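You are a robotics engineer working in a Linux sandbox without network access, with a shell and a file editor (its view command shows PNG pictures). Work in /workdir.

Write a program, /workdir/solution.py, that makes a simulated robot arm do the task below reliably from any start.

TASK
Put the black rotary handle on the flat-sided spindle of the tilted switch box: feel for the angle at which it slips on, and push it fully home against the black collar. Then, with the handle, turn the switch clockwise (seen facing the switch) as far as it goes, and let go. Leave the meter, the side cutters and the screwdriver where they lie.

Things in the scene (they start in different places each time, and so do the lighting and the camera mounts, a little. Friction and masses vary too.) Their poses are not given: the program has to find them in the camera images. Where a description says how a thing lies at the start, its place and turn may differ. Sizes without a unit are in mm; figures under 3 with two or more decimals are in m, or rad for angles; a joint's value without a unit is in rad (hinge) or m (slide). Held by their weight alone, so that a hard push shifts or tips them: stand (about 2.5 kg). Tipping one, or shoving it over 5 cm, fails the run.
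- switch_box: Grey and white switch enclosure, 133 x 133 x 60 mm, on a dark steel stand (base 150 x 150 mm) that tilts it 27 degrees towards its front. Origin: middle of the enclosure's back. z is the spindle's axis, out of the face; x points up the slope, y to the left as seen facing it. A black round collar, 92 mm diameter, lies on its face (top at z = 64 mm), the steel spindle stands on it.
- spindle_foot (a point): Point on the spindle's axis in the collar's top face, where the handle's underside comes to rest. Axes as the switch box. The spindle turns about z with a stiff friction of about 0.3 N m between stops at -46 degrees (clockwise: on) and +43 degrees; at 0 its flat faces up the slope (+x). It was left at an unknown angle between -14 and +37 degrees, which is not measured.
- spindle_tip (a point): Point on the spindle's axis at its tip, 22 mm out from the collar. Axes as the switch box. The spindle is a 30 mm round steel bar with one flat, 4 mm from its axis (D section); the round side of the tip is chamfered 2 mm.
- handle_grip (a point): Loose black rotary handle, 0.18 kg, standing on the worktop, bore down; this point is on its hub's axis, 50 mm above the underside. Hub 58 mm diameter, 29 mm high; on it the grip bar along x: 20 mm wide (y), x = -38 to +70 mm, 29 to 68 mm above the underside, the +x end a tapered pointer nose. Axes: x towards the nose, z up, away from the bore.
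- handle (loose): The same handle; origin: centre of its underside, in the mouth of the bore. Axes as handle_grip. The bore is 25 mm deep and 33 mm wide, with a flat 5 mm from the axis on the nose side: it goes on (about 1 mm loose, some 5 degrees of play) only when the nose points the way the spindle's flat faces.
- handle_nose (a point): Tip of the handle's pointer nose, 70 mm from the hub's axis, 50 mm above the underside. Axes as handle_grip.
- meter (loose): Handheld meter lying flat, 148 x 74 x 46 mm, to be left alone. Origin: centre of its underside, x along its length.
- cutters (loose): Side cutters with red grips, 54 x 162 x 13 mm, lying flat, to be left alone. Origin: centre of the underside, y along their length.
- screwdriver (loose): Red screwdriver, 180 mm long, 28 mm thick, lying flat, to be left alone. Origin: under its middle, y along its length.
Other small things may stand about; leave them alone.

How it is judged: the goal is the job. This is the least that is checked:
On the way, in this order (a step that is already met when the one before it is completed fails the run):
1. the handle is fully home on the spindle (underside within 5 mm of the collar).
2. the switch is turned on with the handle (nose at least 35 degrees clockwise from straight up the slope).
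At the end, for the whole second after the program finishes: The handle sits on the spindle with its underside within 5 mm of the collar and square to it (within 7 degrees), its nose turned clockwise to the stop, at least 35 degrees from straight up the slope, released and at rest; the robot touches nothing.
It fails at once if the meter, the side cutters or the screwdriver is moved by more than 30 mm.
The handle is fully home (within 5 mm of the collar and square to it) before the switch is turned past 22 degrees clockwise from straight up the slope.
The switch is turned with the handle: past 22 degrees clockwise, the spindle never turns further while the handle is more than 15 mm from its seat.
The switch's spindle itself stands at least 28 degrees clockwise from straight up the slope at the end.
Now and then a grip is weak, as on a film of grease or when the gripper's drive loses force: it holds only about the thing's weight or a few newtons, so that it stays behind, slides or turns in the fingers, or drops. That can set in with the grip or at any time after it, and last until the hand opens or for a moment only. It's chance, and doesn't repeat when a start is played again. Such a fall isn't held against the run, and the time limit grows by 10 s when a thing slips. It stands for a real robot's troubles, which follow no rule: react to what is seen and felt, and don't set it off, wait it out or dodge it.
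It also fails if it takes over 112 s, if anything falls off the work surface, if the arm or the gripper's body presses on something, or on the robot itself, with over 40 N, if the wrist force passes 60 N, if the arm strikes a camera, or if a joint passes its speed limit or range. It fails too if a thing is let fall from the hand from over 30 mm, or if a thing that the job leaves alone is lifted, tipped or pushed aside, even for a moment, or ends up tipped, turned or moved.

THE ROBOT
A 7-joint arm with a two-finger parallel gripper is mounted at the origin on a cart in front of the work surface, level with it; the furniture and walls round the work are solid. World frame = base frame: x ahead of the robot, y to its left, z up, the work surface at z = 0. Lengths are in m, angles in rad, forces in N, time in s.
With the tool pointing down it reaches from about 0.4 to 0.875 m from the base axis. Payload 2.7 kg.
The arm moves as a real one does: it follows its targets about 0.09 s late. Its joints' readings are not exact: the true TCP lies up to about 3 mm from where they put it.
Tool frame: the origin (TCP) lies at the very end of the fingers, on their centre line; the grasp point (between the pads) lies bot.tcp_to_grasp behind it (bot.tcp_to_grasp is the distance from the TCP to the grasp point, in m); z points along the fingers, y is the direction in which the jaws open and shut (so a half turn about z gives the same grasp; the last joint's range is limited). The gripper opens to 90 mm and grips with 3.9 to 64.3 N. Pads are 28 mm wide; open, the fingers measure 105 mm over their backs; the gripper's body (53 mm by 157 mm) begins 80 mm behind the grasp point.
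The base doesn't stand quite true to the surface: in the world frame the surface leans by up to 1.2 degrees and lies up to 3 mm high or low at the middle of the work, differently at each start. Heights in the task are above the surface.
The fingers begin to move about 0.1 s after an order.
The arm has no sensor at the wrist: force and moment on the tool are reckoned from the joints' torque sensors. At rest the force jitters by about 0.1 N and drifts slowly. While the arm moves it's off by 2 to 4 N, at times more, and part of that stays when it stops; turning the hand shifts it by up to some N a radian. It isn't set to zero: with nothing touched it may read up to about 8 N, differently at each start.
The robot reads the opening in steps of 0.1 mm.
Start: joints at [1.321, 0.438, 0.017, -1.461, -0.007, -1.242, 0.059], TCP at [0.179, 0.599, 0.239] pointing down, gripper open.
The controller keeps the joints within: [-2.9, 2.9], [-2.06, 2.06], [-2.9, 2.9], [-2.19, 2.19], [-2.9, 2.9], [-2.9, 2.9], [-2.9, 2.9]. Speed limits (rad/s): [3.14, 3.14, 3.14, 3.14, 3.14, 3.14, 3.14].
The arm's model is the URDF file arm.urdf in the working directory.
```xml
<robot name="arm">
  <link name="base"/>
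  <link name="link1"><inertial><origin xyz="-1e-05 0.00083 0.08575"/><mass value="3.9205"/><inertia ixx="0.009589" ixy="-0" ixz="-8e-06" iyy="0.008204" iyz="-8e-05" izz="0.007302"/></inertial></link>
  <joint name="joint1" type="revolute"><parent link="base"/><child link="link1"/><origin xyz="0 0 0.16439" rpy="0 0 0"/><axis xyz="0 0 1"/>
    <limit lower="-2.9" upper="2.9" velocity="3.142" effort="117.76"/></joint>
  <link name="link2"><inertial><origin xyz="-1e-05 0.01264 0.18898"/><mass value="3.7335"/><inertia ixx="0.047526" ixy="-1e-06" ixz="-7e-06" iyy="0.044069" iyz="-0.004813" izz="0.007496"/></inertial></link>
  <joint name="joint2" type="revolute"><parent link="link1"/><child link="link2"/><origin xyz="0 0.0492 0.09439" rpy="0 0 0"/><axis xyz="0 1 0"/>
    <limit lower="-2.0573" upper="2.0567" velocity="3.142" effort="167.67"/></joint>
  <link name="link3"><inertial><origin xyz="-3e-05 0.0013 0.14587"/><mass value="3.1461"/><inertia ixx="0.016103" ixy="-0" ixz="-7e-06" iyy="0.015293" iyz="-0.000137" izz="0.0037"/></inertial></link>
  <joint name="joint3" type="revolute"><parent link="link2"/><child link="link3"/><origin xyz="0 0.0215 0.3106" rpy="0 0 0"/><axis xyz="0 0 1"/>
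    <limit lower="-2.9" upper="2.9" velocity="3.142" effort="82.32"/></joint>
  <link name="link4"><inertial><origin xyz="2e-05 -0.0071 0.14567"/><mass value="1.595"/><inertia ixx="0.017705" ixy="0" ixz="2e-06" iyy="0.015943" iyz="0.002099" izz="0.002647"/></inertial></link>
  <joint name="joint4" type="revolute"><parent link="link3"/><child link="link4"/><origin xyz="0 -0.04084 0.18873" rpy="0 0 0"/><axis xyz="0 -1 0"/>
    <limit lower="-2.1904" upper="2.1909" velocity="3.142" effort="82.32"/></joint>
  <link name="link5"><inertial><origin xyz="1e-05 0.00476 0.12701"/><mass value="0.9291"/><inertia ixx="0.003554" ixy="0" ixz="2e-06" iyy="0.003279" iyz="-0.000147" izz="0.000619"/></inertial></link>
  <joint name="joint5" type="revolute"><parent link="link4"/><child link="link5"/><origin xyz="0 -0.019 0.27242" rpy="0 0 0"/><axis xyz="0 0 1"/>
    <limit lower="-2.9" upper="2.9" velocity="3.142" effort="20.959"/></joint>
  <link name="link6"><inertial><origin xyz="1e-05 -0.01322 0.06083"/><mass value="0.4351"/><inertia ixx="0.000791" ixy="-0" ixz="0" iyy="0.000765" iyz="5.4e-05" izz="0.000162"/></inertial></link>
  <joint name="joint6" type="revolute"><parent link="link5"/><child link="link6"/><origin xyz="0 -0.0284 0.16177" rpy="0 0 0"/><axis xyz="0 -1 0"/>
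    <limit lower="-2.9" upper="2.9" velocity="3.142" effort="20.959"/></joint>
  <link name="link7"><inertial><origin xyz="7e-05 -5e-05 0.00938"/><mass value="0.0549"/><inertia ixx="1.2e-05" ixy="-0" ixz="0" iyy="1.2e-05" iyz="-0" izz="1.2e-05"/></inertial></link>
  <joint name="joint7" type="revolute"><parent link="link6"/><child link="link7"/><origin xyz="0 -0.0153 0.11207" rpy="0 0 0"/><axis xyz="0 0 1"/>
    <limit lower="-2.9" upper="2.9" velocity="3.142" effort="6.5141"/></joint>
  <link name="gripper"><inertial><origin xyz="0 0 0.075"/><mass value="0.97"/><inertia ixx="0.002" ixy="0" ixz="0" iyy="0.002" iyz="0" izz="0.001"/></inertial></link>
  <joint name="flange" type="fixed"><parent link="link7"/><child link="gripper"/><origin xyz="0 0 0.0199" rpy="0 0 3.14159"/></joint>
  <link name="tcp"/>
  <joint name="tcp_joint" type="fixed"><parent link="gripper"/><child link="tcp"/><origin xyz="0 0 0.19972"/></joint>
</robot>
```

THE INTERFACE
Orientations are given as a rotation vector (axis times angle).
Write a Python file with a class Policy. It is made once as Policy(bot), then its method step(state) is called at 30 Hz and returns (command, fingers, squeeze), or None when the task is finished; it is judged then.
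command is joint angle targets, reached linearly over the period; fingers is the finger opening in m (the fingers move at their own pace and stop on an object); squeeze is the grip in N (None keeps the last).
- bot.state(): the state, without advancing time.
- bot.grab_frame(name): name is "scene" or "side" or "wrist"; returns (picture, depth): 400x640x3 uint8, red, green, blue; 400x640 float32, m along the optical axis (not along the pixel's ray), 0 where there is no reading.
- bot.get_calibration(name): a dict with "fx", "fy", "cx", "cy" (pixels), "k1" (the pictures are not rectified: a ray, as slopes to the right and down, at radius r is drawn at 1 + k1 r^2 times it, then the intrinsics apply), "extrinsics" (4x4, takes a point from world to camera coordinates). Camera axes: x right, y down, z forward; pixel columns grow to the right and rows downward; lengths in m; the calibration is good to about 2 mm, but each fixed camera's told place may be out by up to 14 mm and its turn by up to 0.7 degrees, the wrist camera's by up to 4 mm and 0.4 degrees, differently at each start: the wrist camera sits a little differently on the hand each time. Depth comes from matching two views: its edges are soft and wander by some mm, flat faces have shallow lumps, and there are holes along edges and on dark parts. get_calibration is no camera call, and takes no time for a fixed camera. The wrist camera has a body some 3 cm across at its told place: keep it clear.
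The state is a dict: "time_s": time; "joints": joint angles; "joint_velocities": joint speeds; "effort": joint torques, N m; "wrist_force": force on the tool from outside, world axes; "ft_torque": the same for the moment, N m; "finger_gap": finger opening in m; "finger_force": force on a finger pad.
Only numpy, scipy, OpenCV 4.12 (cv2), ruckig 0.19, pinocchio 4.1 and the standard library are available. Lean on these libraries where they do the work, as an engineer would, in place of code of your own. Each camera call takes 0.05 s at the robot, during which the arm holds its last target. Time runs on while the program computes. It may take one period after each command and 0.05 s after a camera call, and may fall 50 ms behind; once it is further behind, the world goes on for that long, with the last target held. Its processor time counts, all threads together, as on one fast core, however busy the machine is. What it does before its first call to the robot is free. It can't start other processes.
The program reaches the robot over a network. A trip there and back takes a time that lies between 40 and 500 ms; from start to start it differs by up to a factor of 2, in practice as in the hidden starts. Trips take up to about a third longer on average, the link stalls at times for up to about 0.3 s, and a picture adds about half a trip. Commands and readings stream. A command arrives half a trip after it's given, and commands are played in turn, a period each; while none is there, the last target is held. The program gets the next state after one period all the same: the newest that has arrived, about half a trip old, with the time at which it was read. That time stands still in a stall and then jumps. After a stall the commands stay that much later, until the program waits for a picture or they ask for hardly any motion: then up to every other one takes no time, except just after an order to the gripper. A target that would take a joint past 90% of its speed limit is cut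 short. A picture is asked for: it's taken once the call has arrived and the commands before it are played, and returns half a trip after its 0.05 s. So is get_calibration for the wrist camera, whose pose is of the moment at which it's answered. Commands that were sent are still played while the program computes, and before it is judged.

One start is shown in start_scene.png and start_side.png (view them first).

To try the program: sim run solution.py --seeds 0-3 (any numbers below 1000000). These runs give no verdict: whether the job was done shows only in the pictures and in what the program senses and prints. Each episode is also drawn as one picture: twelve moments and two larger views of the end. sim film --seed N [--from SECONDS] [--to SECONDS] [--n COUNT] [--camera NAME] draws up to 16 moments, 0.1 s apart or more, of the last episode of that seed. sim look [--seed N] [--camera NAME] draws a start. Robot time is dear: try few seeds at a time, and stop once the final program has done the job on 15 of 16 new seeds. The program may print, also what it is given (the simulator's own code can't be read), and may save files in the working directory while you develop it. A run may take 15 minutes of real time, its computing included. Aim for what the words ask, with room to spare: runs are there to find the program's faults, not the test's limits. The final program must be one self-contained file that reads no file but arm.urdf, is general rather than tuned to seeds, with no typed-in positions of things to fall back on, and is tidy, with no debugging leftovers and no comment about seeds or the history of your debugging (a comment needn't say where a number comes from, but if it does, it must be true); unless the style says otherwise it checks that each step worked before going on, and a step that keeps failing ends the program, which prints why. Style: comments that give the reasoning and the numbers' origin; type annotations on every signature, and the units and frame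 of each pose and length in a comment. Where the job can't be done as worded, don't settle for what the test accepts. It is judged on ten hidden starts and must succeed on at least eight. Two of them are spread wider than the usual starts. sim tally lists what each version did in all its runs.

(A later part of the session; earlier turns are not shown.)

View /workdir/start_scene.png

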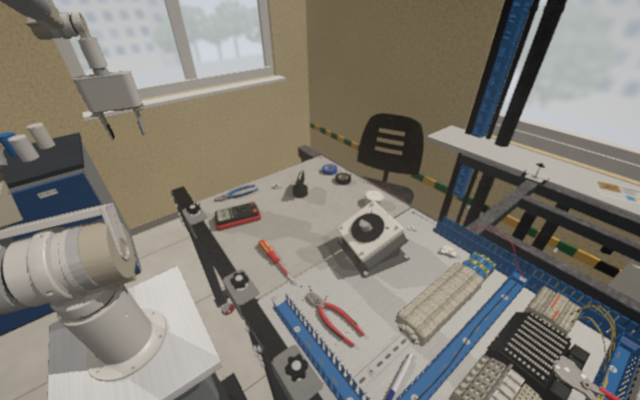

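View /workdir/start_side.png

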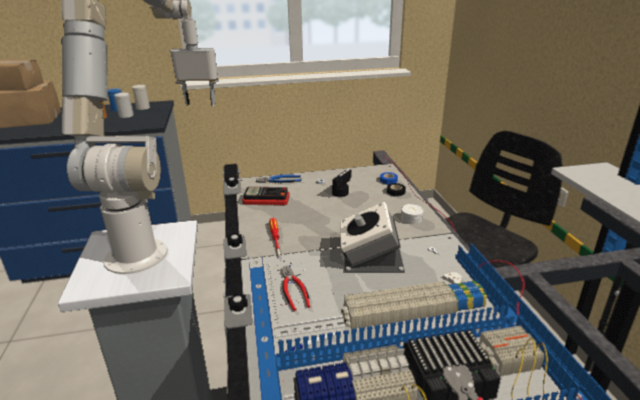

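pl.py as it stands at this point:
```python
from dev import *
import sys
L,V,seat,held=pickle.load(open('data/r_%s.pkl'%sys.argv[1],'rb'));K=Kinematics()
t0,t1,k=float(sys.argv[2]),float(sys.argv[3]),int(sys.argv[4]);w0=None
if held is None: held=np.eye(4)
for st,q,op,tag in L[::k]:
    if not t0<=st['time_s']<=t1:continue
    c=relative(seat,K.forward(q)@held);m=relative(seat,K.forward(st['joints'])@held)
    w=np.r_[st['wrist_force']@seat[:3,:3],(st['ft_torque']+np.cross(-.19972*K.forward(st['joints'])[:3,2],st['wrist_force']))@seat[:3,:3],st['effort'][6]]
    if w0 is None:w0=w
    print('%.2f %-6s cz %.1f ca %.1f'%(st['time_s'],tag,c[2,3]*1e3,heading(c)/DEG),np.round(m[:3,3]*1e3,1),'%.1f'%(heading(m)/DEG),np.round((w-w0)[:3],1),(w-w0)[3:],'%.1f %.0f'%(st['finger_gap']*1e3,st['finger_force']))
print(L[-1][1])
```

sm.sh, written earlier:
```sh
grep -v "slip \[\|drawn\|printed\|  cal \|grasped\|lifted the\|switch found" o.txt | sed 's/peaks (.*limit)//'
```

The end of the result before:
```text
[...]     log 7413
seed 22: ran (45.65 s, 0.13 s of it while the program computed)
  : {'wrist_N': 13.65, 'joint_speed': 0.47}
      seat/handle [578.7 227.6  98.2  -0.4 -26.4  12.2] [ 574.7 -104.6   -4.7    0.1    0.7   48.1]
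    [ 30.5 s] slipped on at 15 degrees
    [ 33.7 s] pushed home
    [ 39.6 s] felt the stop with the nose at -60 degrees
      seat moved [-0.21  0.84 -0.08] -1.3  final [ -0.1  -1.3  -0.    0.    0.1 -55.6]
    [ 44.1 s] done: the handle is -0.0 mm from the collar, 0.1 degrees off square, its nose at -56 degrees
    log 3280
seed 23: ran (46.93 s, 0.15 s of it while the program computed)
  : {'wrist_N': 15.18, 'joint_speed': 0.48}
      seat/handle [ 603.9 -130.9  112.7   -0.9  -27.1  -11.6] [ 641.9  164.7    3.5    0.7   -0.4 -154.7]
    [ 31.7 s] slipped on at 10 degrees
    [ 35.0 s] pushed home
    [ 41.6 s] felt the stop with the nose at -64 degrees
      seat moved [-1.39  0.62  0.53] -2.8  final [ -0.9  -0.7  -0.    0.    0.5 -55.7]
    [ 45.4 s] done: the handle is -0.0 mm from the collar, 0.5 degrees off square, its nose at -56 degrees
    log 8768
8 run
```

```bash
cd /workdir; cat > inj.sh <<'X'
mk(){ cat dev.py - > f_$1.py; }
mk blind <<'E'
def measure_flat(v,s): return None
E
mk round <<'E'
_cg=Policy.choose_grip
def cg(s,n=[0]):
    n[0]+=1
    return None if n[0]==1 else _cg(s)
Policy.choose_grip=cg
S={'n':0,'done':False}
def hook(p,c):
    if TAG[0]=='pushed':S['n']+=1
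    if S['n']>30 and c[1]>0:S['done']=True
    return (c[0],c[1],4.) if S['n']>30 and not S['done'] else c
E
for k in 25 75 150; do mk drop$k <<E
S={'n':0}
def hook(p,c):
    if TAG[0]=='lifted' or S['n']:S['n']+=1
    return (c[0],.024,c[2]) if $k<S['n']<$k+9 else c
E
done
X
sh inj.sh; (sim run f_blind.py --seeds 17; sim run f_blind.py --seeds 19; sim run f_round.py --seeds 23; sim run f_drop25.py --seeds 18;  sim run f_drop75.py --seeds 22; sim run f_drop150.py --seeds 19) > o.txt; sh sm.sh; grep drawn o.txt
```

```text
seed 17: ran (56.03 s, 0.16 s of it while the program computed)
  : {'wrist_N': 25.84, 'joint_speed': 0.48}
      seat/handle [ 623.5 -183.7  104.4    0.7  -26.9   -6.3] [678.2 150.    3.5  -0.1   0.6 -99.9]
    [ 28.3 s] touched the spindle's tip, feeling for the fit
    [ 36.2 s] slipped on at 2 degrees
    [ 46.0 s] pushed home
    [ 50.9 s] felt the stop with the nose at -59 degrees
      seat moved [-0.34  0.01  0.31] 0.0  final [ -0.4  -0.8   0.1  -0.    0.6 -56.2]
    [ 54.5 s] done: the handle is 0.1 mm from the collar, 0.6 degrees off square, its nose at -56 degrees
    log 0026
1 run
seed 19: ran (51.56 s, 0.16 s of it while the program computed)
  : {'wrist_N': 17.32, 'joint_speed': 0.47}
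      seat/handle [567.3 206.4 106.6   0.8 -27.5 -15.3] [ 600.1 -107.8   -1.2    0.5   -0.7    2.4]
    [ 26.0 s] touched the spindle's tip, feeling for the fit
    [ 33.3 s] slipped on at 18 degrees
    [ 40.2 s] pushed home
    [ 46.4 s] felt the stop with the nose at -61 degrees
      seat moved [ 0.39 -0.31  0.09] -1.3  final [  0.   -1.2  -0.1   0.    0.2 -56.2]
    [ 50.1 s] done: the handle is -0.1 mm from the collar, 0.2 degrees off square, its nose at -56 degrees
    log 4180
1 run
seed 23: ran (74.75 s, 0.13 s of it while the program computed)
  : {'wrist_N': 15.68, 'joint_speed': 0.48}
      seat/handle [ 603.9 -130.9  112.7   -0.9  -27.1  -11.6] [ 641.9  164.7    3.5    0.7   -0.4 -154.7]
    [  9.3 s] turning the handle round for a better grip
    [ 47.7 s] slipped on at 10 degrees
    [ 51.1 s] pushed home
    [ 52.4 s] recovering: the grip is weak
      seat moved [-0.5  -0.13  0.07] -0.2  final [ -0.8  -0.5  -0.1   0.1   0.3 -11.1]
    [ 63.2 s] pushed home
    [ 69.4 s] turned beyond the switch's travel without feeling a distinct stop
      seat moved [-0.98  0.67  0.39] -3.7  final [ -0.6  -0.7  -0.1   0.    0.4 -56.2]
    [ 73.2 s] done: the handle is -0.1 mm from the collar, 0.4 degrees off square, its nose at -56 degrees
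    log 8768
1 run
seed 18: ran (32.01 s, 0.15 s of it while the program computed)
  : {'wrist_N': 2.88, 'joint_speed': 0.47}
      seat/handle [628.8 183.3 111.7   0.3 -27.7 -12.1] [ 505.6 -166.     4.4   -0.1   -0.7   20.3]
    [ 18.2 s] recovering: the grip is weak
    [ 30.5 s] giving up: the handle is neither on the spindle nor standing on the table
    log 8118
1 run
seed 22: ran (38.55 s, 0.18 s of it while the program computed)
  : {'wrist_N': 2.23, 'joint_speed': 0.47}
      seat/handle [578.7 227.6  98.2  -0.4 -26.4  12.2] [ 574.7 -104.6   -4.7    0.1    0.7   48.1]
    [ 22.8 s] recovering: the handle is no longer properly in the fingers
      seat moved [ 0.75 -0.37 -0.12] -0.2[ 37.0 s] giving up: the handle is neither on the spindle nor standing on the table
    log 3280
1 run
seed 19: ran (82.61 s, 0.17 s of it while the program computed)
  : {'wrist_N': 29.34, 'joint_speed': 0.47}
      seat/handle [567.3 206.4 106.6   0.8 -27.5 -15.3] [ 600.1 -107.8   -1.2    0.5   -0.7    2.4]
    [ 24.4 s] touched the spindle's tip, feeling for the fit
    [ 60.1 s] slipped on at 33 degrees
    [ 70.3 s] pushed home
    [ 77.5 s] felt the stop with the nose at -62 degrees
      seat moved [ 1.31 -2.27 -0.44] -3.1  final [ -0.9  -0.7  -0.    0.    0.7 -54.7]
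    [ 81.1 s] done: the handle is -0.0 mm from the collar, 0.7 degrees off square, its nose at -55 degrees
    log 4180
1 run
seed 17 drawn, picture: /workdir/pics/film_39_17.png
seed 19 drawn, picture: /workdir/pics/film_40_19.png
seed 23 drawn, picture: /workdir/pics/film_41_23.png
seed 18 drawn, picture: /workdir/pics/film_42_18.png
seed 22 drawn, picture: /workdir/pics/film_43_22.png
seed 19 drawn, picture: /workdir/pics/film_44_19.png
```

```bash
cd /workdir; awk '/^seed (17|19): ran/{p=1} /log /{p=0} p' o.txt | cut -c1-170; python3 pl.py 0026 27.5 46 8; python3 pl.py 4180 21 44 15
```

View /workdir/pics/film_42_18.png

View /workdir/pics/film_43_22.png

```text
seed 17: ran (56.03 s, 0.16 s of it while the program computed)
  peaks (forces smoothed over 0.04 s; joint_speed as a share of its limit): {'wrist_N': 25.84, 'joint_speed': 0.48}
  printed:
      seat/handle [ 623.5 -183.7  104.4    0.7  -26.9   -6.3] [678.2 150.    3.5  -0.1   0.6 -99.9]
      cal [ 612.41 -184.24  101.1    -2.15    0.38] 3 []
    [  8.9 s] switch found, its flat near 12 degrees
    [ 17.4 s] grasped the handle
      slip [-0.1 -0.   0.   0.   0.1 -0. ] [ -3.9 336.3 -97.7 -26.9  -2.6 -95.5]
    [ 18.8 s] lifted the handle
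      seat moved [-0.7   0.17 -0.03] -0.1  slip [-0.2  0.2  0.1  0.   0.1 -0. ] [ 0.6 -0.6 55.5 -0.   0.1 11.5]
      seat moved [0.41 0.04 0.07] 0.1  slip [ 0.1 -0.1  0.   0.  -0.1  0.1] [ 0.6  0.4 28.8 -0.  -0.  11.5]
    [ 28.3 s] touched the spindle's tip, feeling for the fit
      seat moved [ 1.43  0.9  -0.85] -0.5  slip [-0.1  0.1  0.1 -0.   0.  -0.2] [ 1.3  0.9 13.1  0.2 -0.4  2.5]
    [ 36.2 s] slipped on at 2 degrees
      seat moved [ 0.01  0.08 -0.1 ] -0.0  slip [-0.1 -0.1  0.   0.   0.1  0.1] [ 1.4 -0.3  0.1 -0.1 -0.2  2.4]
    [ 46.0 s] pushed home
    [ 50.9 s] felt the stop with the nose at -59 degrees
      seat moved [-0.34  0.01  0.31] 0.0  final [ -0.4  -0.8   0.1  -0.    0.6 -56.2]
    [ 54.5 s] done: the handle is 0.1 mm from the collar, 0.6 degrees off square, its nose at -56 degrees
seed 19: ran (51.56 s, 0.16 s of it while the program computed)
  peaks (forces smoothed over 0.04 s; joint_speed as a share of its limit): {'wrist_N': 17.32, 'joint_speed': 0.47}
  printed:
      seat/handle [567.3 206.4 106.6   0.8 -27.5 -15.3] [ 600.1 -107.8   -1.2    0.5   -0.7    2.4]
      cal [561.19 208.09 104.03   0.57   2.3 ] 3 []
    [  9.5 s] switch found, its flat near 12 degrees
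    [ 16.2 s] grasped the handle
      slip [-0.1 -0.   0.  -0.   0.1  0. ] [  64.8 -296.1 -136.     9.5   25.6   21. ]
    [ 17.6 s] lifted the handle
      seat moved [-0.64  0.38 -0.01] 0.2  slip [-3.1 -0.  -0.8  0.   2.7  0. ] [-2.  -0.9 54.3 -0.1  2.8 11.3]
      seat moved [ 0.29 -0.37 -0.17] -0.1  slip [-0.2 -0.   0.  -0.   0.  -0. ] [ 0.5  0.5 29.2  0.1  0.1 11.5]
    [ 26.0 s] touched the spindle's tip, feeling for the fit
      seat moved [ 0.98  0.31 -0.61] 0.2  slip [ 0.2  0.1 -0.  -0.  -0.2  0. ] [ 1.3  1.   9.9 -0.  -0.3 18. ]
    [ 33.3 s] slipped on at 18 degrees
      seat moved [-0.1  -0.03 -0.05] -0.2  slip [-0.3 -0.1  0.  -0.   0.2  0.1] [ 1.2  0.8  0.4  0.1  0.  18.6]
    [ 40.2 s] pushed home
    [ 46.4 s] felt the stop with the nose at -61 degrees
      seat moved [ 0.39 -0.31  0.09] -1.3  final [  0.   -1.2  -0.1   0.    0.2 -56.2]
    [ 50.1 s] done: the handle is -0.1 mm from the collar, 0.2 degrees off square, its nose at -56 degrees
seed 19: ran (82.61 s, 0.17 s of it while the program computed)
  peaks (forces smoothed over 0.04 s; joint_speed as a share of its limit): {'wrist_N': 29.34, 'joint_speed': 0.47}
  printed:
      seat/handle [567.3 206.4 106.6   0.8 -27.5 -15.3] [ 600.1 -107.8   -1.2    0.5   -0.7    2.4]
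      cal [561.21 208.1  104.07   0.58   2.29] 3 [34.87 33.01 33.34]
    [  9.5 s] switch found, its flat near 33 degrees
    [ 16.2 s] grasped the handle
      slip [-0.2 -0.1  0.1  0.   0.2  0.1] [  64.9 -296.2 -136.     9.6   25.7   21.1]
    [ 17.5 s] lifted the handle
      seat moved [-0.4   0.06 -0.17] 0.4  slip [ 0.1  0.1 -0.1  0.  -0.2 -0.1] [ 1.1 -0.2 55.2 -0.1  0.1 32.7]
      seat moved [ 0.15 -0.06 -0.03] -0.1  slip [ 0.  -0.  -0.  -0.  -0.   0.1] [ 0.8  0.6 28.9  0.1  0.  33.5]
    [ 24.4 s] touched the spindle's tip, feeling for the fit
      seat moved [-3.68 -2.56  1.84] 2.5  slip [ -4.2   0.  -25.5  -0.    1.2  -0.2] [ 0.4  0.8  1.7 -1.1  1.8 30.6]
      seat moved [-0.06 -0.03  0.14] 0.1  slip [ 0.5 -0.  -0.1 -0.  -0.4  0.2] [ 1.6  1.  29.  -0.  -0.4 33.4]
      seat moved [ 0.    0.01 -0.07] 0.1  slip [ 0.  -0.   0.1 -0.  -0.  -0.3] [ 0.8  0.9 11.7 -0.  -0.1 33. ]
    [ 60.1 s] slipped on at 33 degrees
      seat moved [0.02 0.01 0.01] 0.0  slip [-0.2  0.  -0.1 -0.   0.1 -0. ] [ 1.   1.   3.3  0.  -0.  33. ]
      seat moved [ 0.28 -0.01 -0.16] 0.1  slip [-0.8 -0.1  0.2  0.   0.7  0. ] [ 0.7  0.8 -0.1 -0.   0.5 33.1]
    [ 70.3 s] pushed home
    [ 77.5 s] felt the stop with the nose at -62 degrees
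      seat moved [ 1.31 -2.27 -0.44] -3.1  final [ -0.9  -0.7  -0.    0.    0.7 -54.7]
    [ 81.1 s] done: the handle is -0.0 mm from the collar, 0.7 degrees off square, its nose at -55 degrees
27.73 thread cz 21.7 ca 11.9 [ 0.2 -1.1 23.1] 11.9 [0. 0. 0.] [0. 0. 0. 0.] 19.8 50
27.99 thread cz 20.7 ca 11.9 [ 0.  -0.6 21.9] 11.9 [ 0.5 -0.3  0. ] [0.11 0.14 0.05 0.04] 19.8 50
28.26 thread cz 19.6 ca 11.9 [-0.  -0.6 21.1] 11.9 [-0.1  0.2  5.3] [0.12 0.06 0.04 0.  ] 19.8 50
28.52 touched cz 19.5 ca 13.9 [ 0.1 -0.7 20.5] 11.9 [-1.5  1.  12.1] [0.13 0.04 0.   0.01] 19.8 50
28.79 touched cz 20.0 ca 16.6 [ 0.3 -0.7 20.3] 13.4 [-1.5  0.9 12.7] [ 0.03 -0.08 -0.04 -0.14] 19.8 50
29.06 touched cz 20.6 ca 19.2 [ 0.6 -0.9 20.3] 16.0 [-1.2  0.9 15. ] [ 0.12 -0.11 -0.08 -0.12] 19.8 50
29.32 touched cz 21.4 ca 21.9 [ 0.8 -1.  20.4] 18.8 [ 0.2  1.  17.1] [ 0.1  -0.13 -0.14 -0.2 ] 19.8 50
29.59 touched cz 22.3 ca 19.2 [ 1.3 -1.  20.5] 21.4 [-2.5  1.3 16.9] [ 0.17  0.1  -0.13 -0.17] 19.8 50
29.86 touched cz 23.0 ca 16.6 [ 1.5 -1.1 20.5] 19.7 [-3.  -0.5 12.5] [ 0.29  0.07 -0.02  0.61] 19.8 50
30.12 touched cz 23.4 ca 13.9 [ 1.6 -0.4 20.4] 16.9 [-3.3 -3.1  8.5] [ 0.14 -0.01 -0.08  0.59] 19.8 50
30.39 touched cz 23.6 ca 11.2 [ 1.6 -0.3 20.4] 14.4 [-3.8 -2.   7. ] [ 0.29 -0.07 -0.07  0.6 ] 19.8 50
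30.66 touched cz 23.6 ca 8.6 [ 1.6 -0.2 20.4] 12.2 [-3.1 -1.7  5.9] [ 0.23 -0.06 -0.06  0.58] 19.8 50
30.93 touched cz 23.5 ca 6.2 [ 0.3 -0.6 21. ] 9.2 [ 0.8 -1.2  0. ] [0.75 0.07 0.1  0.74] 19.8 50
31.18 touched cz 23.0 ca 6.2 [ 0.2 -0.9 22.6] 6.3 [-0.  -1.3 -2.4] [ 0.95 -0.16  0.01  0.68] 19.8 50
31.46 touched cz 22.3 ca 6.2 [ 0.4 -1.3 23. ] 6.1 [-0.2 -0.7 -1.9] [ 0.71 -0.2  -0.04  0.57] 19.8 50
31.73 touched cz 21.7 ca 6.2 [ 1.8 -1.6 23.3] 6.1 [-0.8 -1.2 -2.1] [ 0.83 -0.45 -0.15  0.27] 19.8 50
31.99 touched cz 21.1 ca 6.2 [ 2.  -1.7 23.3] 6.1 [-0.9 -1.1 -2.1] [ 0.82 -0.49 -0.17 -0.13] 19.8 50
32.26 touched cz 20.4 ca 6.2 [ 2.4 -1.8 23.1] 6.2 [-0.9 -0.9 -1.8] [ 0.72 -0.48 -0.18 -0.21] 19.8 50
32.52 touched cz 19.8 ca 6.2 [ 1.7 -1.1 20.9] 6.3 [-0.2 -1.8 -0.5] [ 0.87 -0.19  0.01 -0.05] 19.8 50
32.79 touched cz 19.4 ca 6.2 [ 1.6 -1.1 20.1] 6.3 [-1.2 -1.5  3.2] [ 0.89  0.02  0.01 -0.05] 19.8 50
33.06 touched cz 19.3 ca 3.9 [ 1.5 -1.1 19.7] 6.3 [-2.1 -1.3  0.8] [ 0.89 -0.05 -0.03 -0.03] 19.8 50
33.33 touched cz 19.0 ca 2.6 [ 2.  -0.3 19.1] 4.5 [-4.6 -4.9 -0.6] [0.85 0.22 0.07 0.72] 19.8 50
33.59 touched cz 18.6 ca 2.6 [ 2.1  0.2 18.6] 2.7 [-1.4 -3.8  1.9] [1.06 0.03 0.08 0.71] 19.8 50
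33.85 touched cz 18.2 ca 2.6 [ 1.8  0.5 18.3] 2.6 [ 1.9 -4.2  1.1] [ 1.02 -0.08  0.08  0.67] 19.8 50
34.12 touched cz 17.8 ca 2.6 [ 1.6  0.6 18.3] 2.6 [ 4.4 -4.3  0.7] [ 1.02 -0.22  0.08  0.6 ] 19.8 50
34.39 touched cz 17.4 ca 2.6 [ 1.4  0.7 18.2] 2.5 [ 6.6 -4.3  1. ] [ 1.05 -0.3   0.07  0.39] 19.8 50
34.66 touched cz 17.0 ca 2.6 [ 1.4  0.7 18.2] 2.5 [ 6.5 -4.5  0.9] [ 1.04 -0.32  0.04  0.26] 19.8 50
34.92 touched cz 16.3 ca 2.6 [ 1.4  0.7 18.2] 2.5 [ 5.6 -4.5  1.2] [ 1.06 -0.34  0.04  0.05] 19.8 50
35.19 touched cz 13.1 ca 2.6 [ 1.4  0.9 18.1] 2.6 [ 6.2 -5.3  1.7] [ 0.99 -0.29  0.07 -0.01] 19.8 50
35.46 touched cz 10.7 ca 2.6 [ 1.4  1.1 15.6] 2.7 [ 7.4 -4.5  8.1] [ 0.71 -0.47 -0.07 -0.14] 19.8 50
35.73 touched cz 10.7 ca 2.6 [ 1.5  0.7 13. ] 2.6 [ 9.3 -2.9 10.9] [ 0.56 -0.57 -0.18 -0.22] 19.8 50
36.35 slipped cz 12.7 ca 2.6 [ 1.5  0.7 12.9] 2.6 [ 9.2 -2.9 11. ] [ 0.53 -0.55 -0.2  -0.25] 19.8 50
36.62 slipped cz 12.1 ca 2.6 [ 1.5  0.7 12.9] 2.3 [ 8.7 -3.3  8.5] [ 0.54 -0.56 -0.15  0.47] 19.8 50
36.88 slipped cz 11.6 ca 2.6 [ 1.5  0.6 12.9] 2.3 [ 9.  -2.6  8. ] [ 0.53 -0.59 -0.15  0.47] 19.8 50
37.15 slipped cz 11.1 ca 2.6 [ 1.5  0.6 12.8] 2.3 [ 7.5 -1.9  8.2] [ 0.53 -0.57 -0.21  0.34] 19.8 50
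37.42 slipped cz 10.5 ca 2.6 [ 1.6  0.6 12.8] 2.3 [ 7.1 -1.5  8.5] [ 0.57 -0.46 -0.2   0.24] 19.8 50
37.68 slipped cz 10.0 ca 2.6 [ 1.6  0.6 12.8] 2.3 [ 6.3 -1.2  9.1] [ 0.58 -0.47 -0.2   0.13] 19.8 50
37.94 slipped cz 9.5 ca 2.6 [ 1.6  0.4 12.3] 2.3 [ 7.2 -0.3 10.4] [ 0.56 -0.49 -0.2   0.01] 19.8 50
38.22 slipped cz 8.9 ca 2.6 [ 1.6  0.4 11.8] 2.3 [ 6.9 -1.4 11.2] [ 0.45 -0.46 -0.23 -0.12] 19.8 50
38.48 slipped cz 8.4 ca 2.6 [ 1.6  0.4 11.3] 2.3 [ 7.  -1.3 11.6] [ 0.46 -0.52 -0.25 -0.24] 19.8 50
38.74 slipped cz 7.9 ca 2.6 [ 1.6  0.4 10.8] 2.3 [ 7.5 -0.5 12. ] [ 0.31 -0.5  -0.31 -0.39] 19.8 50
39.02 slipped cz 7.3 ca 2.6 [ 1.6  0.4 10.4] 2.3 [ 7.7 -0.4 12.9] [ 0.37 -0.57 -0.31 -0.36] 19.8 50
39.28 slipped cz 6.8 ca 2.6 [1.6 0.3 9.9] 2.4 [ 8.2 -0.5 13.5] [ 0.45 -0.49 -0.3  -0.34] 19.8 50
39.55 slipped cz 6.3 ca 2.6 [1.6 0.3 9.4] 2.4 [ 8.5  0.  13.7] [ 0.35 -0.48 -0.27 -0.32] 19.8 50
39.82 slipped cz 5.7 ca 2.6 [1.6 0.3 8.9] 2.4 [ 9.2  0.3 14.3] [ 0.29 -0.4  -0.29 -0.37] 19.8 50
40.08 slipped cz 5.2 ca 2.6 [1.6 0.2 8.5] 2.4 [ 9.2  0.8 15.3] [ 0.28 -0.48 -0.32 -0.32] 19.8 50
40.35 slipped cz 4.7 ca 2.6 [1.6 0.2 8. ] 2.5 [ 9.5  1.2 16.1] [ 0.27 -0.45 -0.3  -0.32] 19.8 50
40.62 slipped cz 4.1 ca 2.6 [1.6 0.2 7.5] 2.5 [10.   0.9 15.7] [ 0.29 -0.48 -0.33 -0.33] 19.8 50
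40.88 slipped cz 3.6 ca 2.6 [1.6 0.1 7. ] 2.5 [10.   1.3 16.4] [ 0.28 -0.52 -0.33 -0.33] 19.8 50
41.14 slipped cz 3.1 ca 2.6 [1.6 0.1 6.5] 2.5 [10.2  0.9 15.5] [ 0.16 -0.6  -0.38 -0.41] 19.8 50
41.42 slipped cz 2.5 ca 2.6 [1.6 0.1 5.9] 2.5 [10.6  1.5 16. ] [ 0.16 -0.65 -0.43 -0.43] 19.8 50
41.68 slipped cz 2.0 ca 2.6 [1.6 0.  5.4] 2.5 [11.   2.  15.6] [ 0.07 -0.73 -0.44 -0.47] 19.8 50
41.95 slipped cz 1.5 ca 2.6 [ 1.6 -0.   4.8] 2.4 [10.3  2.  16.1] [ 0.04 -0.69 -0.46 -0.48] 19.8 50
42.21 slipped cz 0.9 ca 2.6 [ 1.6 -0.1  4.3] 2.4 [10.4  2.  15.6] [-0.   -0.67 -0.47 -0.49] 19.8 50
42.48 slipped cz 0.4 ca 2.6 [ 1.6 -0.2  3.8] 2.4 [10.7  2.5 15.7] [-0.04 -0.7  -0.44 -0.47] 19.8 50
42.74 slipped cz -0.1 ca 2.6 [ 1.6 -0.1  3.3] 2.5 [10.4  0.6 15.8] [ 0.03 -0.72 -0.49 -0.49] 19.8 50
43.02 slipped cz -0.7 ca 2.6 [ 1.6 -0.2  2.7] 2.5 [10.6  0.8 14.8] [ 0.   -0.7  -0.46 -0.48] 19.8 50
43.28 slipped cz -1.2 ca 2.6 [ 1.6 -0.2  2.2] 2.5 [10.6  0.8 14.7] [ 0.01 -0.69 -0.44 -0.47] 19.8 50
43.55 slipped cz -1.7 ca 2.6 [ 1.6 -0.2  1.6] 2.5 [10.4  0.4 14.9] [ 0.13 -0.67 -0.44 -0.43] 19.8 50
43.82 slipped cz -2.3 ca 2.6 [ 1.6 -0.2  1.1] 2.5 [11.   1.  14.6] [ 0.15 -0.66 -0.41 -0.46] 19.8 50
44.08 slipped cz -2.8 ca 2.6 [ 1.6 -0.3  0.6] 2.4 [10.4  1.2 15.2] [ 0.22 -0.57 -0.39 -0.42] 19.8 50
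44.34 slipped cz -3.3 ca 2.6 [ 1.6 -0.3  0.1] 2.4 [10.9  0.6 14.5] [ 0.22 -0.59 -0.36 -0.43] 19.8 50
44.62 slipped cz -3.5 ca 2.6 [ 1.7 -0.3 -0.1] 2.4 [10.5  1.4 20.2] [ 0.27 -0.4  -0.39 -0.38] 19.8 50
44.88 slipped cz -0.5 ca 2.6 [ 1.7 -0.3 -0.2] 2.4 [10.5  1.6 23.3] [ 0.29 -0.26 -0.4  -0.42] 19.8 50
45.15 slipped cz 0.4 ca 2.6 [ 1.7 -0.3 -0.2] 2.4 [10.4  1.6 23.4] [ 0.28 -0.28 -0.37  0.16] 19.8 50
45.42 slipped cz 0.4 ca 2.6 [ 1.7 -0.3 -0.2] 2.4 [10.3  1.6 23.5] [ 0.28 -0.29 -0.36  0.31] 19.8 50
[-0.32  0.22  0.   -1.99  0.24 -0.49  0.56]
21.23 lifted cz 27.5 ca 33.0 [-1.3  2.4 28.7] 33.0 [0. 0. 0.] [0. 0. 0. 0.] 19.8 50
21.73 lifted cz 10.8 ca 33.4 [-1.2  5.6 25.2] 33.3 [-1.2 -0.5  0.8] [ 0.11 -0.21  0.05  0.07] 19.8 50
22.23 lifted cz 2.4 ca 33.5 [-1.3  2.7  4.2] 33.5 [-0.9 -0.  -0.2] [ 0.   -0.18  0.01  0.04] 19.8 50
23.04 lifted cz 2.4 ca 33.5 [-1.1  2.7  2.3] 33.5 [-1.  -0.2  0.1] [ 0.03 -0.2   0.04  0.04] 19.8 50
23.54 lifted cz -1.2 ca 33.4 [-0.8  3.2  2.1] 33.5 [-1.2 -0.5  0.3] [ 0.14 -0.23  0.06  0.09] 19.8 50
24.04 lifted cz -1.6 ca 33.4 [-0.6  3.7 -1.2] 33.4 [-0.7  0.7  6.9] [ 0.13 -0.24  0.06  0.06] 19.4 50
24.54 touched cz -3.1 ca 34.4 [-0.5  3.6 -1.3] 33.4 [-2.   0.2 18.1] [ 0.14 -0.13  0.04  0.07] 19.4 50
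25.04 touched cz -2.1 ca 39.4 [ 0.4  3.8 -1.5] 36.4 [ 3.4  1.2 16.9] [-0.02 -0.25 -0.14 -0.82] 19.4 50
25.54 touched cz -1.6 ca 35.7 [ 0.9  4.1 -1.5] 38.9 [ 3.3  4.5 18.7] [-0.04 -0.28  0.04  0.09] 19.4 50
26.04 touched cz -0.1 ca 30.7 [ 0.6  4.1 -1.5] 34.2 [-1.2 -0.1 25.9] [-0.07 -0.21  0.16  0.23] 19.4 50
26.54 touched cz 1.7 ca 25.7 [ 0.4  4.1 -1.5] 28.9 [ 2.   2.3 21.4] [ 0.13 -0.28  0.21  0.27] 19.4 50
27.04 touched cz 1.6 ca 23.4 [ 0.4  4.2 -1.1] 24.6 [ 7.7  5.6 10.6] [ 0.36 -0.55  0.24  0.3 ] 19.4 50
27.54 touched cz 1.2 ca 27.4 [ 0.3  4.3 -1.1] 25.7 [5.7 3.  6.3] [ 0.23 -0.53  0.06 -0.6 ] 19.4 50
28.04 touched cz -0.0 ca 27.4 [ 0.1  3.6 -1. ] 27.6 [4.2 4.8 2.6] [ 0.16 -0.43  0.03 -0.53] 19.4 50
28.54 touched cz -1.6 ca 27.4 [ 0.1  3.7 -1.1] 27.6 [5.1 4.9 6.8] [ 0.2  -0.42  0.03  0.07] 19.4 50
29.04 touched cz -2.0 ca 30.1 [ 0.3  4.  -1.3] 27.5 [ 5.3  3.1 13.4] [ 0.2  -0.48  0.08 -0.2 ] 19.4 50
29.54 touched cz -1.7 ca 35.1 [ 0.4  3.2 -1.5] 31.8 [ 1.   2.3 29.8] [-0.12 -0.17 -0.2  -0.9 ] 19.4 50
30.05 touched cz 0.4 ca 40.1 [ 1.2  3.  -1.5] 37.6 [ 5.7  2.9 15.1] [-0.02 -0.31 -0.2  -0.85] 19.4 50
30.54 touched cz 0.1 ca 36.4 [ 1.2  3.3 -1.5] 38.0 [3.4 2.  9.6] [ 0.11 -0.36  0.01  0.05] 19.4 50
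31.04 touched cz -0.1 ca 33.7 [ 0.7  3.2 -1.5] 35.8 [ 3.4  2.4 15.4] [ 0.21 -0.23  0.1   0.11] 19.4 50
31.54 touched cz 0.7 ca 28.7 [ 0.1  3.1 -1.5] 32.1 [ 2.6  2.8 16.9] [ 0.16 -0.22  0.18  0.22] 19.4 50
32.04 touched cz 0.6 ca 25.7 [ 0.5  3.9 -1.3] 27.0 [6.1 4.8 7.4] [ 0.08 -0.41  0.12  0.19] 19.4 50
32.54 touched cz -0.1 ca 25.7 [ 0.5  4.  -1.3] 25.8 [7.5 5.  8.3] [ 0.15 -0.46  0.19  0.21] 19.4 50
33.04 touched cz -0.8 ca 25.7 [ 0.5  4.1 -1.3] 25.8 [7.5 4.9 8.2] [ 0.17 -0.46  0.2   0.2 ] 19.4 50
33.54 touched cz -1.4 ca 25.7 [ 0.5  4.1 -1.3] 25.7 [7.6 4.8 8.4] [ 0.19 -0.48  0.21  0.27] 19.4 50
34.05 touched cz -2.2 ca 25.7 [ 0.6  4.1 -1.3] 25.7 [6.  5.1 7.4] [ 0.17 -0.46  0.18  0.16] 19.4 50
34.54 touched cz -2.4 ca 22.4 [ 1.   4.3 -1.4] 25.2 [ 5.6  4.6 13.4] [ 0.16 -0.32  0.18  0.28] 19.4 50
35.04 touched cz -2.2 ca 17.4 [ 1.7  5.4 -1.5] 20.5 [ 7.9  2.2 18.2] [ 0.29 -0.55  0.31  0.39] 19.4 50
35.54 touched cz -0.8 ca 12.4 [ 2.2  5.5 -1.5] 16.0 [ 6.   0.5 18.3] [ 0.23 -0.4   0.41  0.47] 19.4 50
36.04 touched cz -0.3 ca 7.4 [ 2.1  5.4 -1.5] 10.4 [ 7.1  0.4 15.7] [ 0.17 -0.45  0.35  0.4 ] 19.4 50
36.54 touched cz 0.2 ca 2.4 [ 1.8  5.4 -1.4] 5.9 [ 9.4  0.3 13.6] [ 0.22 -0.62  0.35  0.42] 19.4 50
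37.05 touched cz 0.2 ca -1.6 [ 1.8  5.3 -1.3] 0.8 [8.1 0.7 9. ] [ 0.45 -0.61  0.35  0.43] 19.4 50
37.54 touched cz -0.4 ca -1.6 [ 1.8  5.3 -1.3] -1.5 [8.6 0.  9.1] [ 0.4  -0.64  0.29  0.38] 19.4 50
38.04 touched cz -1.0 ca -1.6 [ 1.8  5.3 -1.3] -1.5 [8.4 0.  9.1] [ 0.38 -0.66  0.31  0.37] 19.4 50
38.54 touched cz -1.5 ca -1.6 [ 1.8  5.3 -1.3] -1.6 [ 8.5 -0.1  9. ] [ 0.4  -0.65  0.31  0.36] 19.4 50
39.04 touched cz -2.1 ca -1.6 [ 1.8  5.3 -1.3] -1.6 [ 8.5 -0.3  9.4] [ 0.43 -0.64  0.31  0.37] 19.4 50
39.55 touched cz -2.6 ca -1.6 [ 1.8  5.3 -1.3] -1.7 [ 8.4 -0.3  9.3] [ 0.43 -0.63  0.32  0.36] 19.4 50
40.04 touched cz -2.6 ca -5.6 [ 2.2  5.4 -1.5] -2.8 [ 5.7 -1.1 13.7] [ 0.44 -0.6   0.35  0.4 ] 19.4 50
40.54 touched cz -1.4 ca -10.6 [ 2.4  5.5 -1.6] -7.2 [ 7.2 -1.1 27.8] [ 0.45 -0.43  0.32  0.36] 19.4 50
41.04 touched cz 0.8 ca -15.6 [ 2.2  5.5 -1.5] -12.1 [ 7.7 -1.9 19.5] [ 0.4  -0.43  0.23  0.32] 19.4 50
41.54 touched cz 1.4 ca -13.2 [ 1.7  5.4 -1.3] -16.1 [9.8 0.  9.2] [ 0.42 -0.73  0.04 -0.65] 19.4 50
42.04 touched cz 0.4 ca -12.9 [ 0.8  4.3 -1.1] -12.6 [6.7 1.6 4.8] [ 0.35 -0.72 -0.13 -0.79] 19.4 50
42.55 touched cz -0.8 ca -12.9 [ 0.8  4.4 -1.1] -12.6 [6.9 1.1 5.3] [ 0.26 -0.66 -0.14 -0.3 ] 19.4 50
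43.04 touched cz -1.6 ca -12.6 [ 1.   4.5 -1.2] -12.7 [6.8 0.4 9.8] [ 0.23 -0.67 -0.11 -0.11] 19.4 50
43.54 touched cz -1.9 ca -7.6 [ 1.1  4.1 -1.5] -10.3 [1.7 2.1 9.4] [ 0.17 -0.41 -0.19 -0.85] 19.4 50
[ 0.68  0.15  0.   -2.09 -0.64 -0.69  2.39]
```

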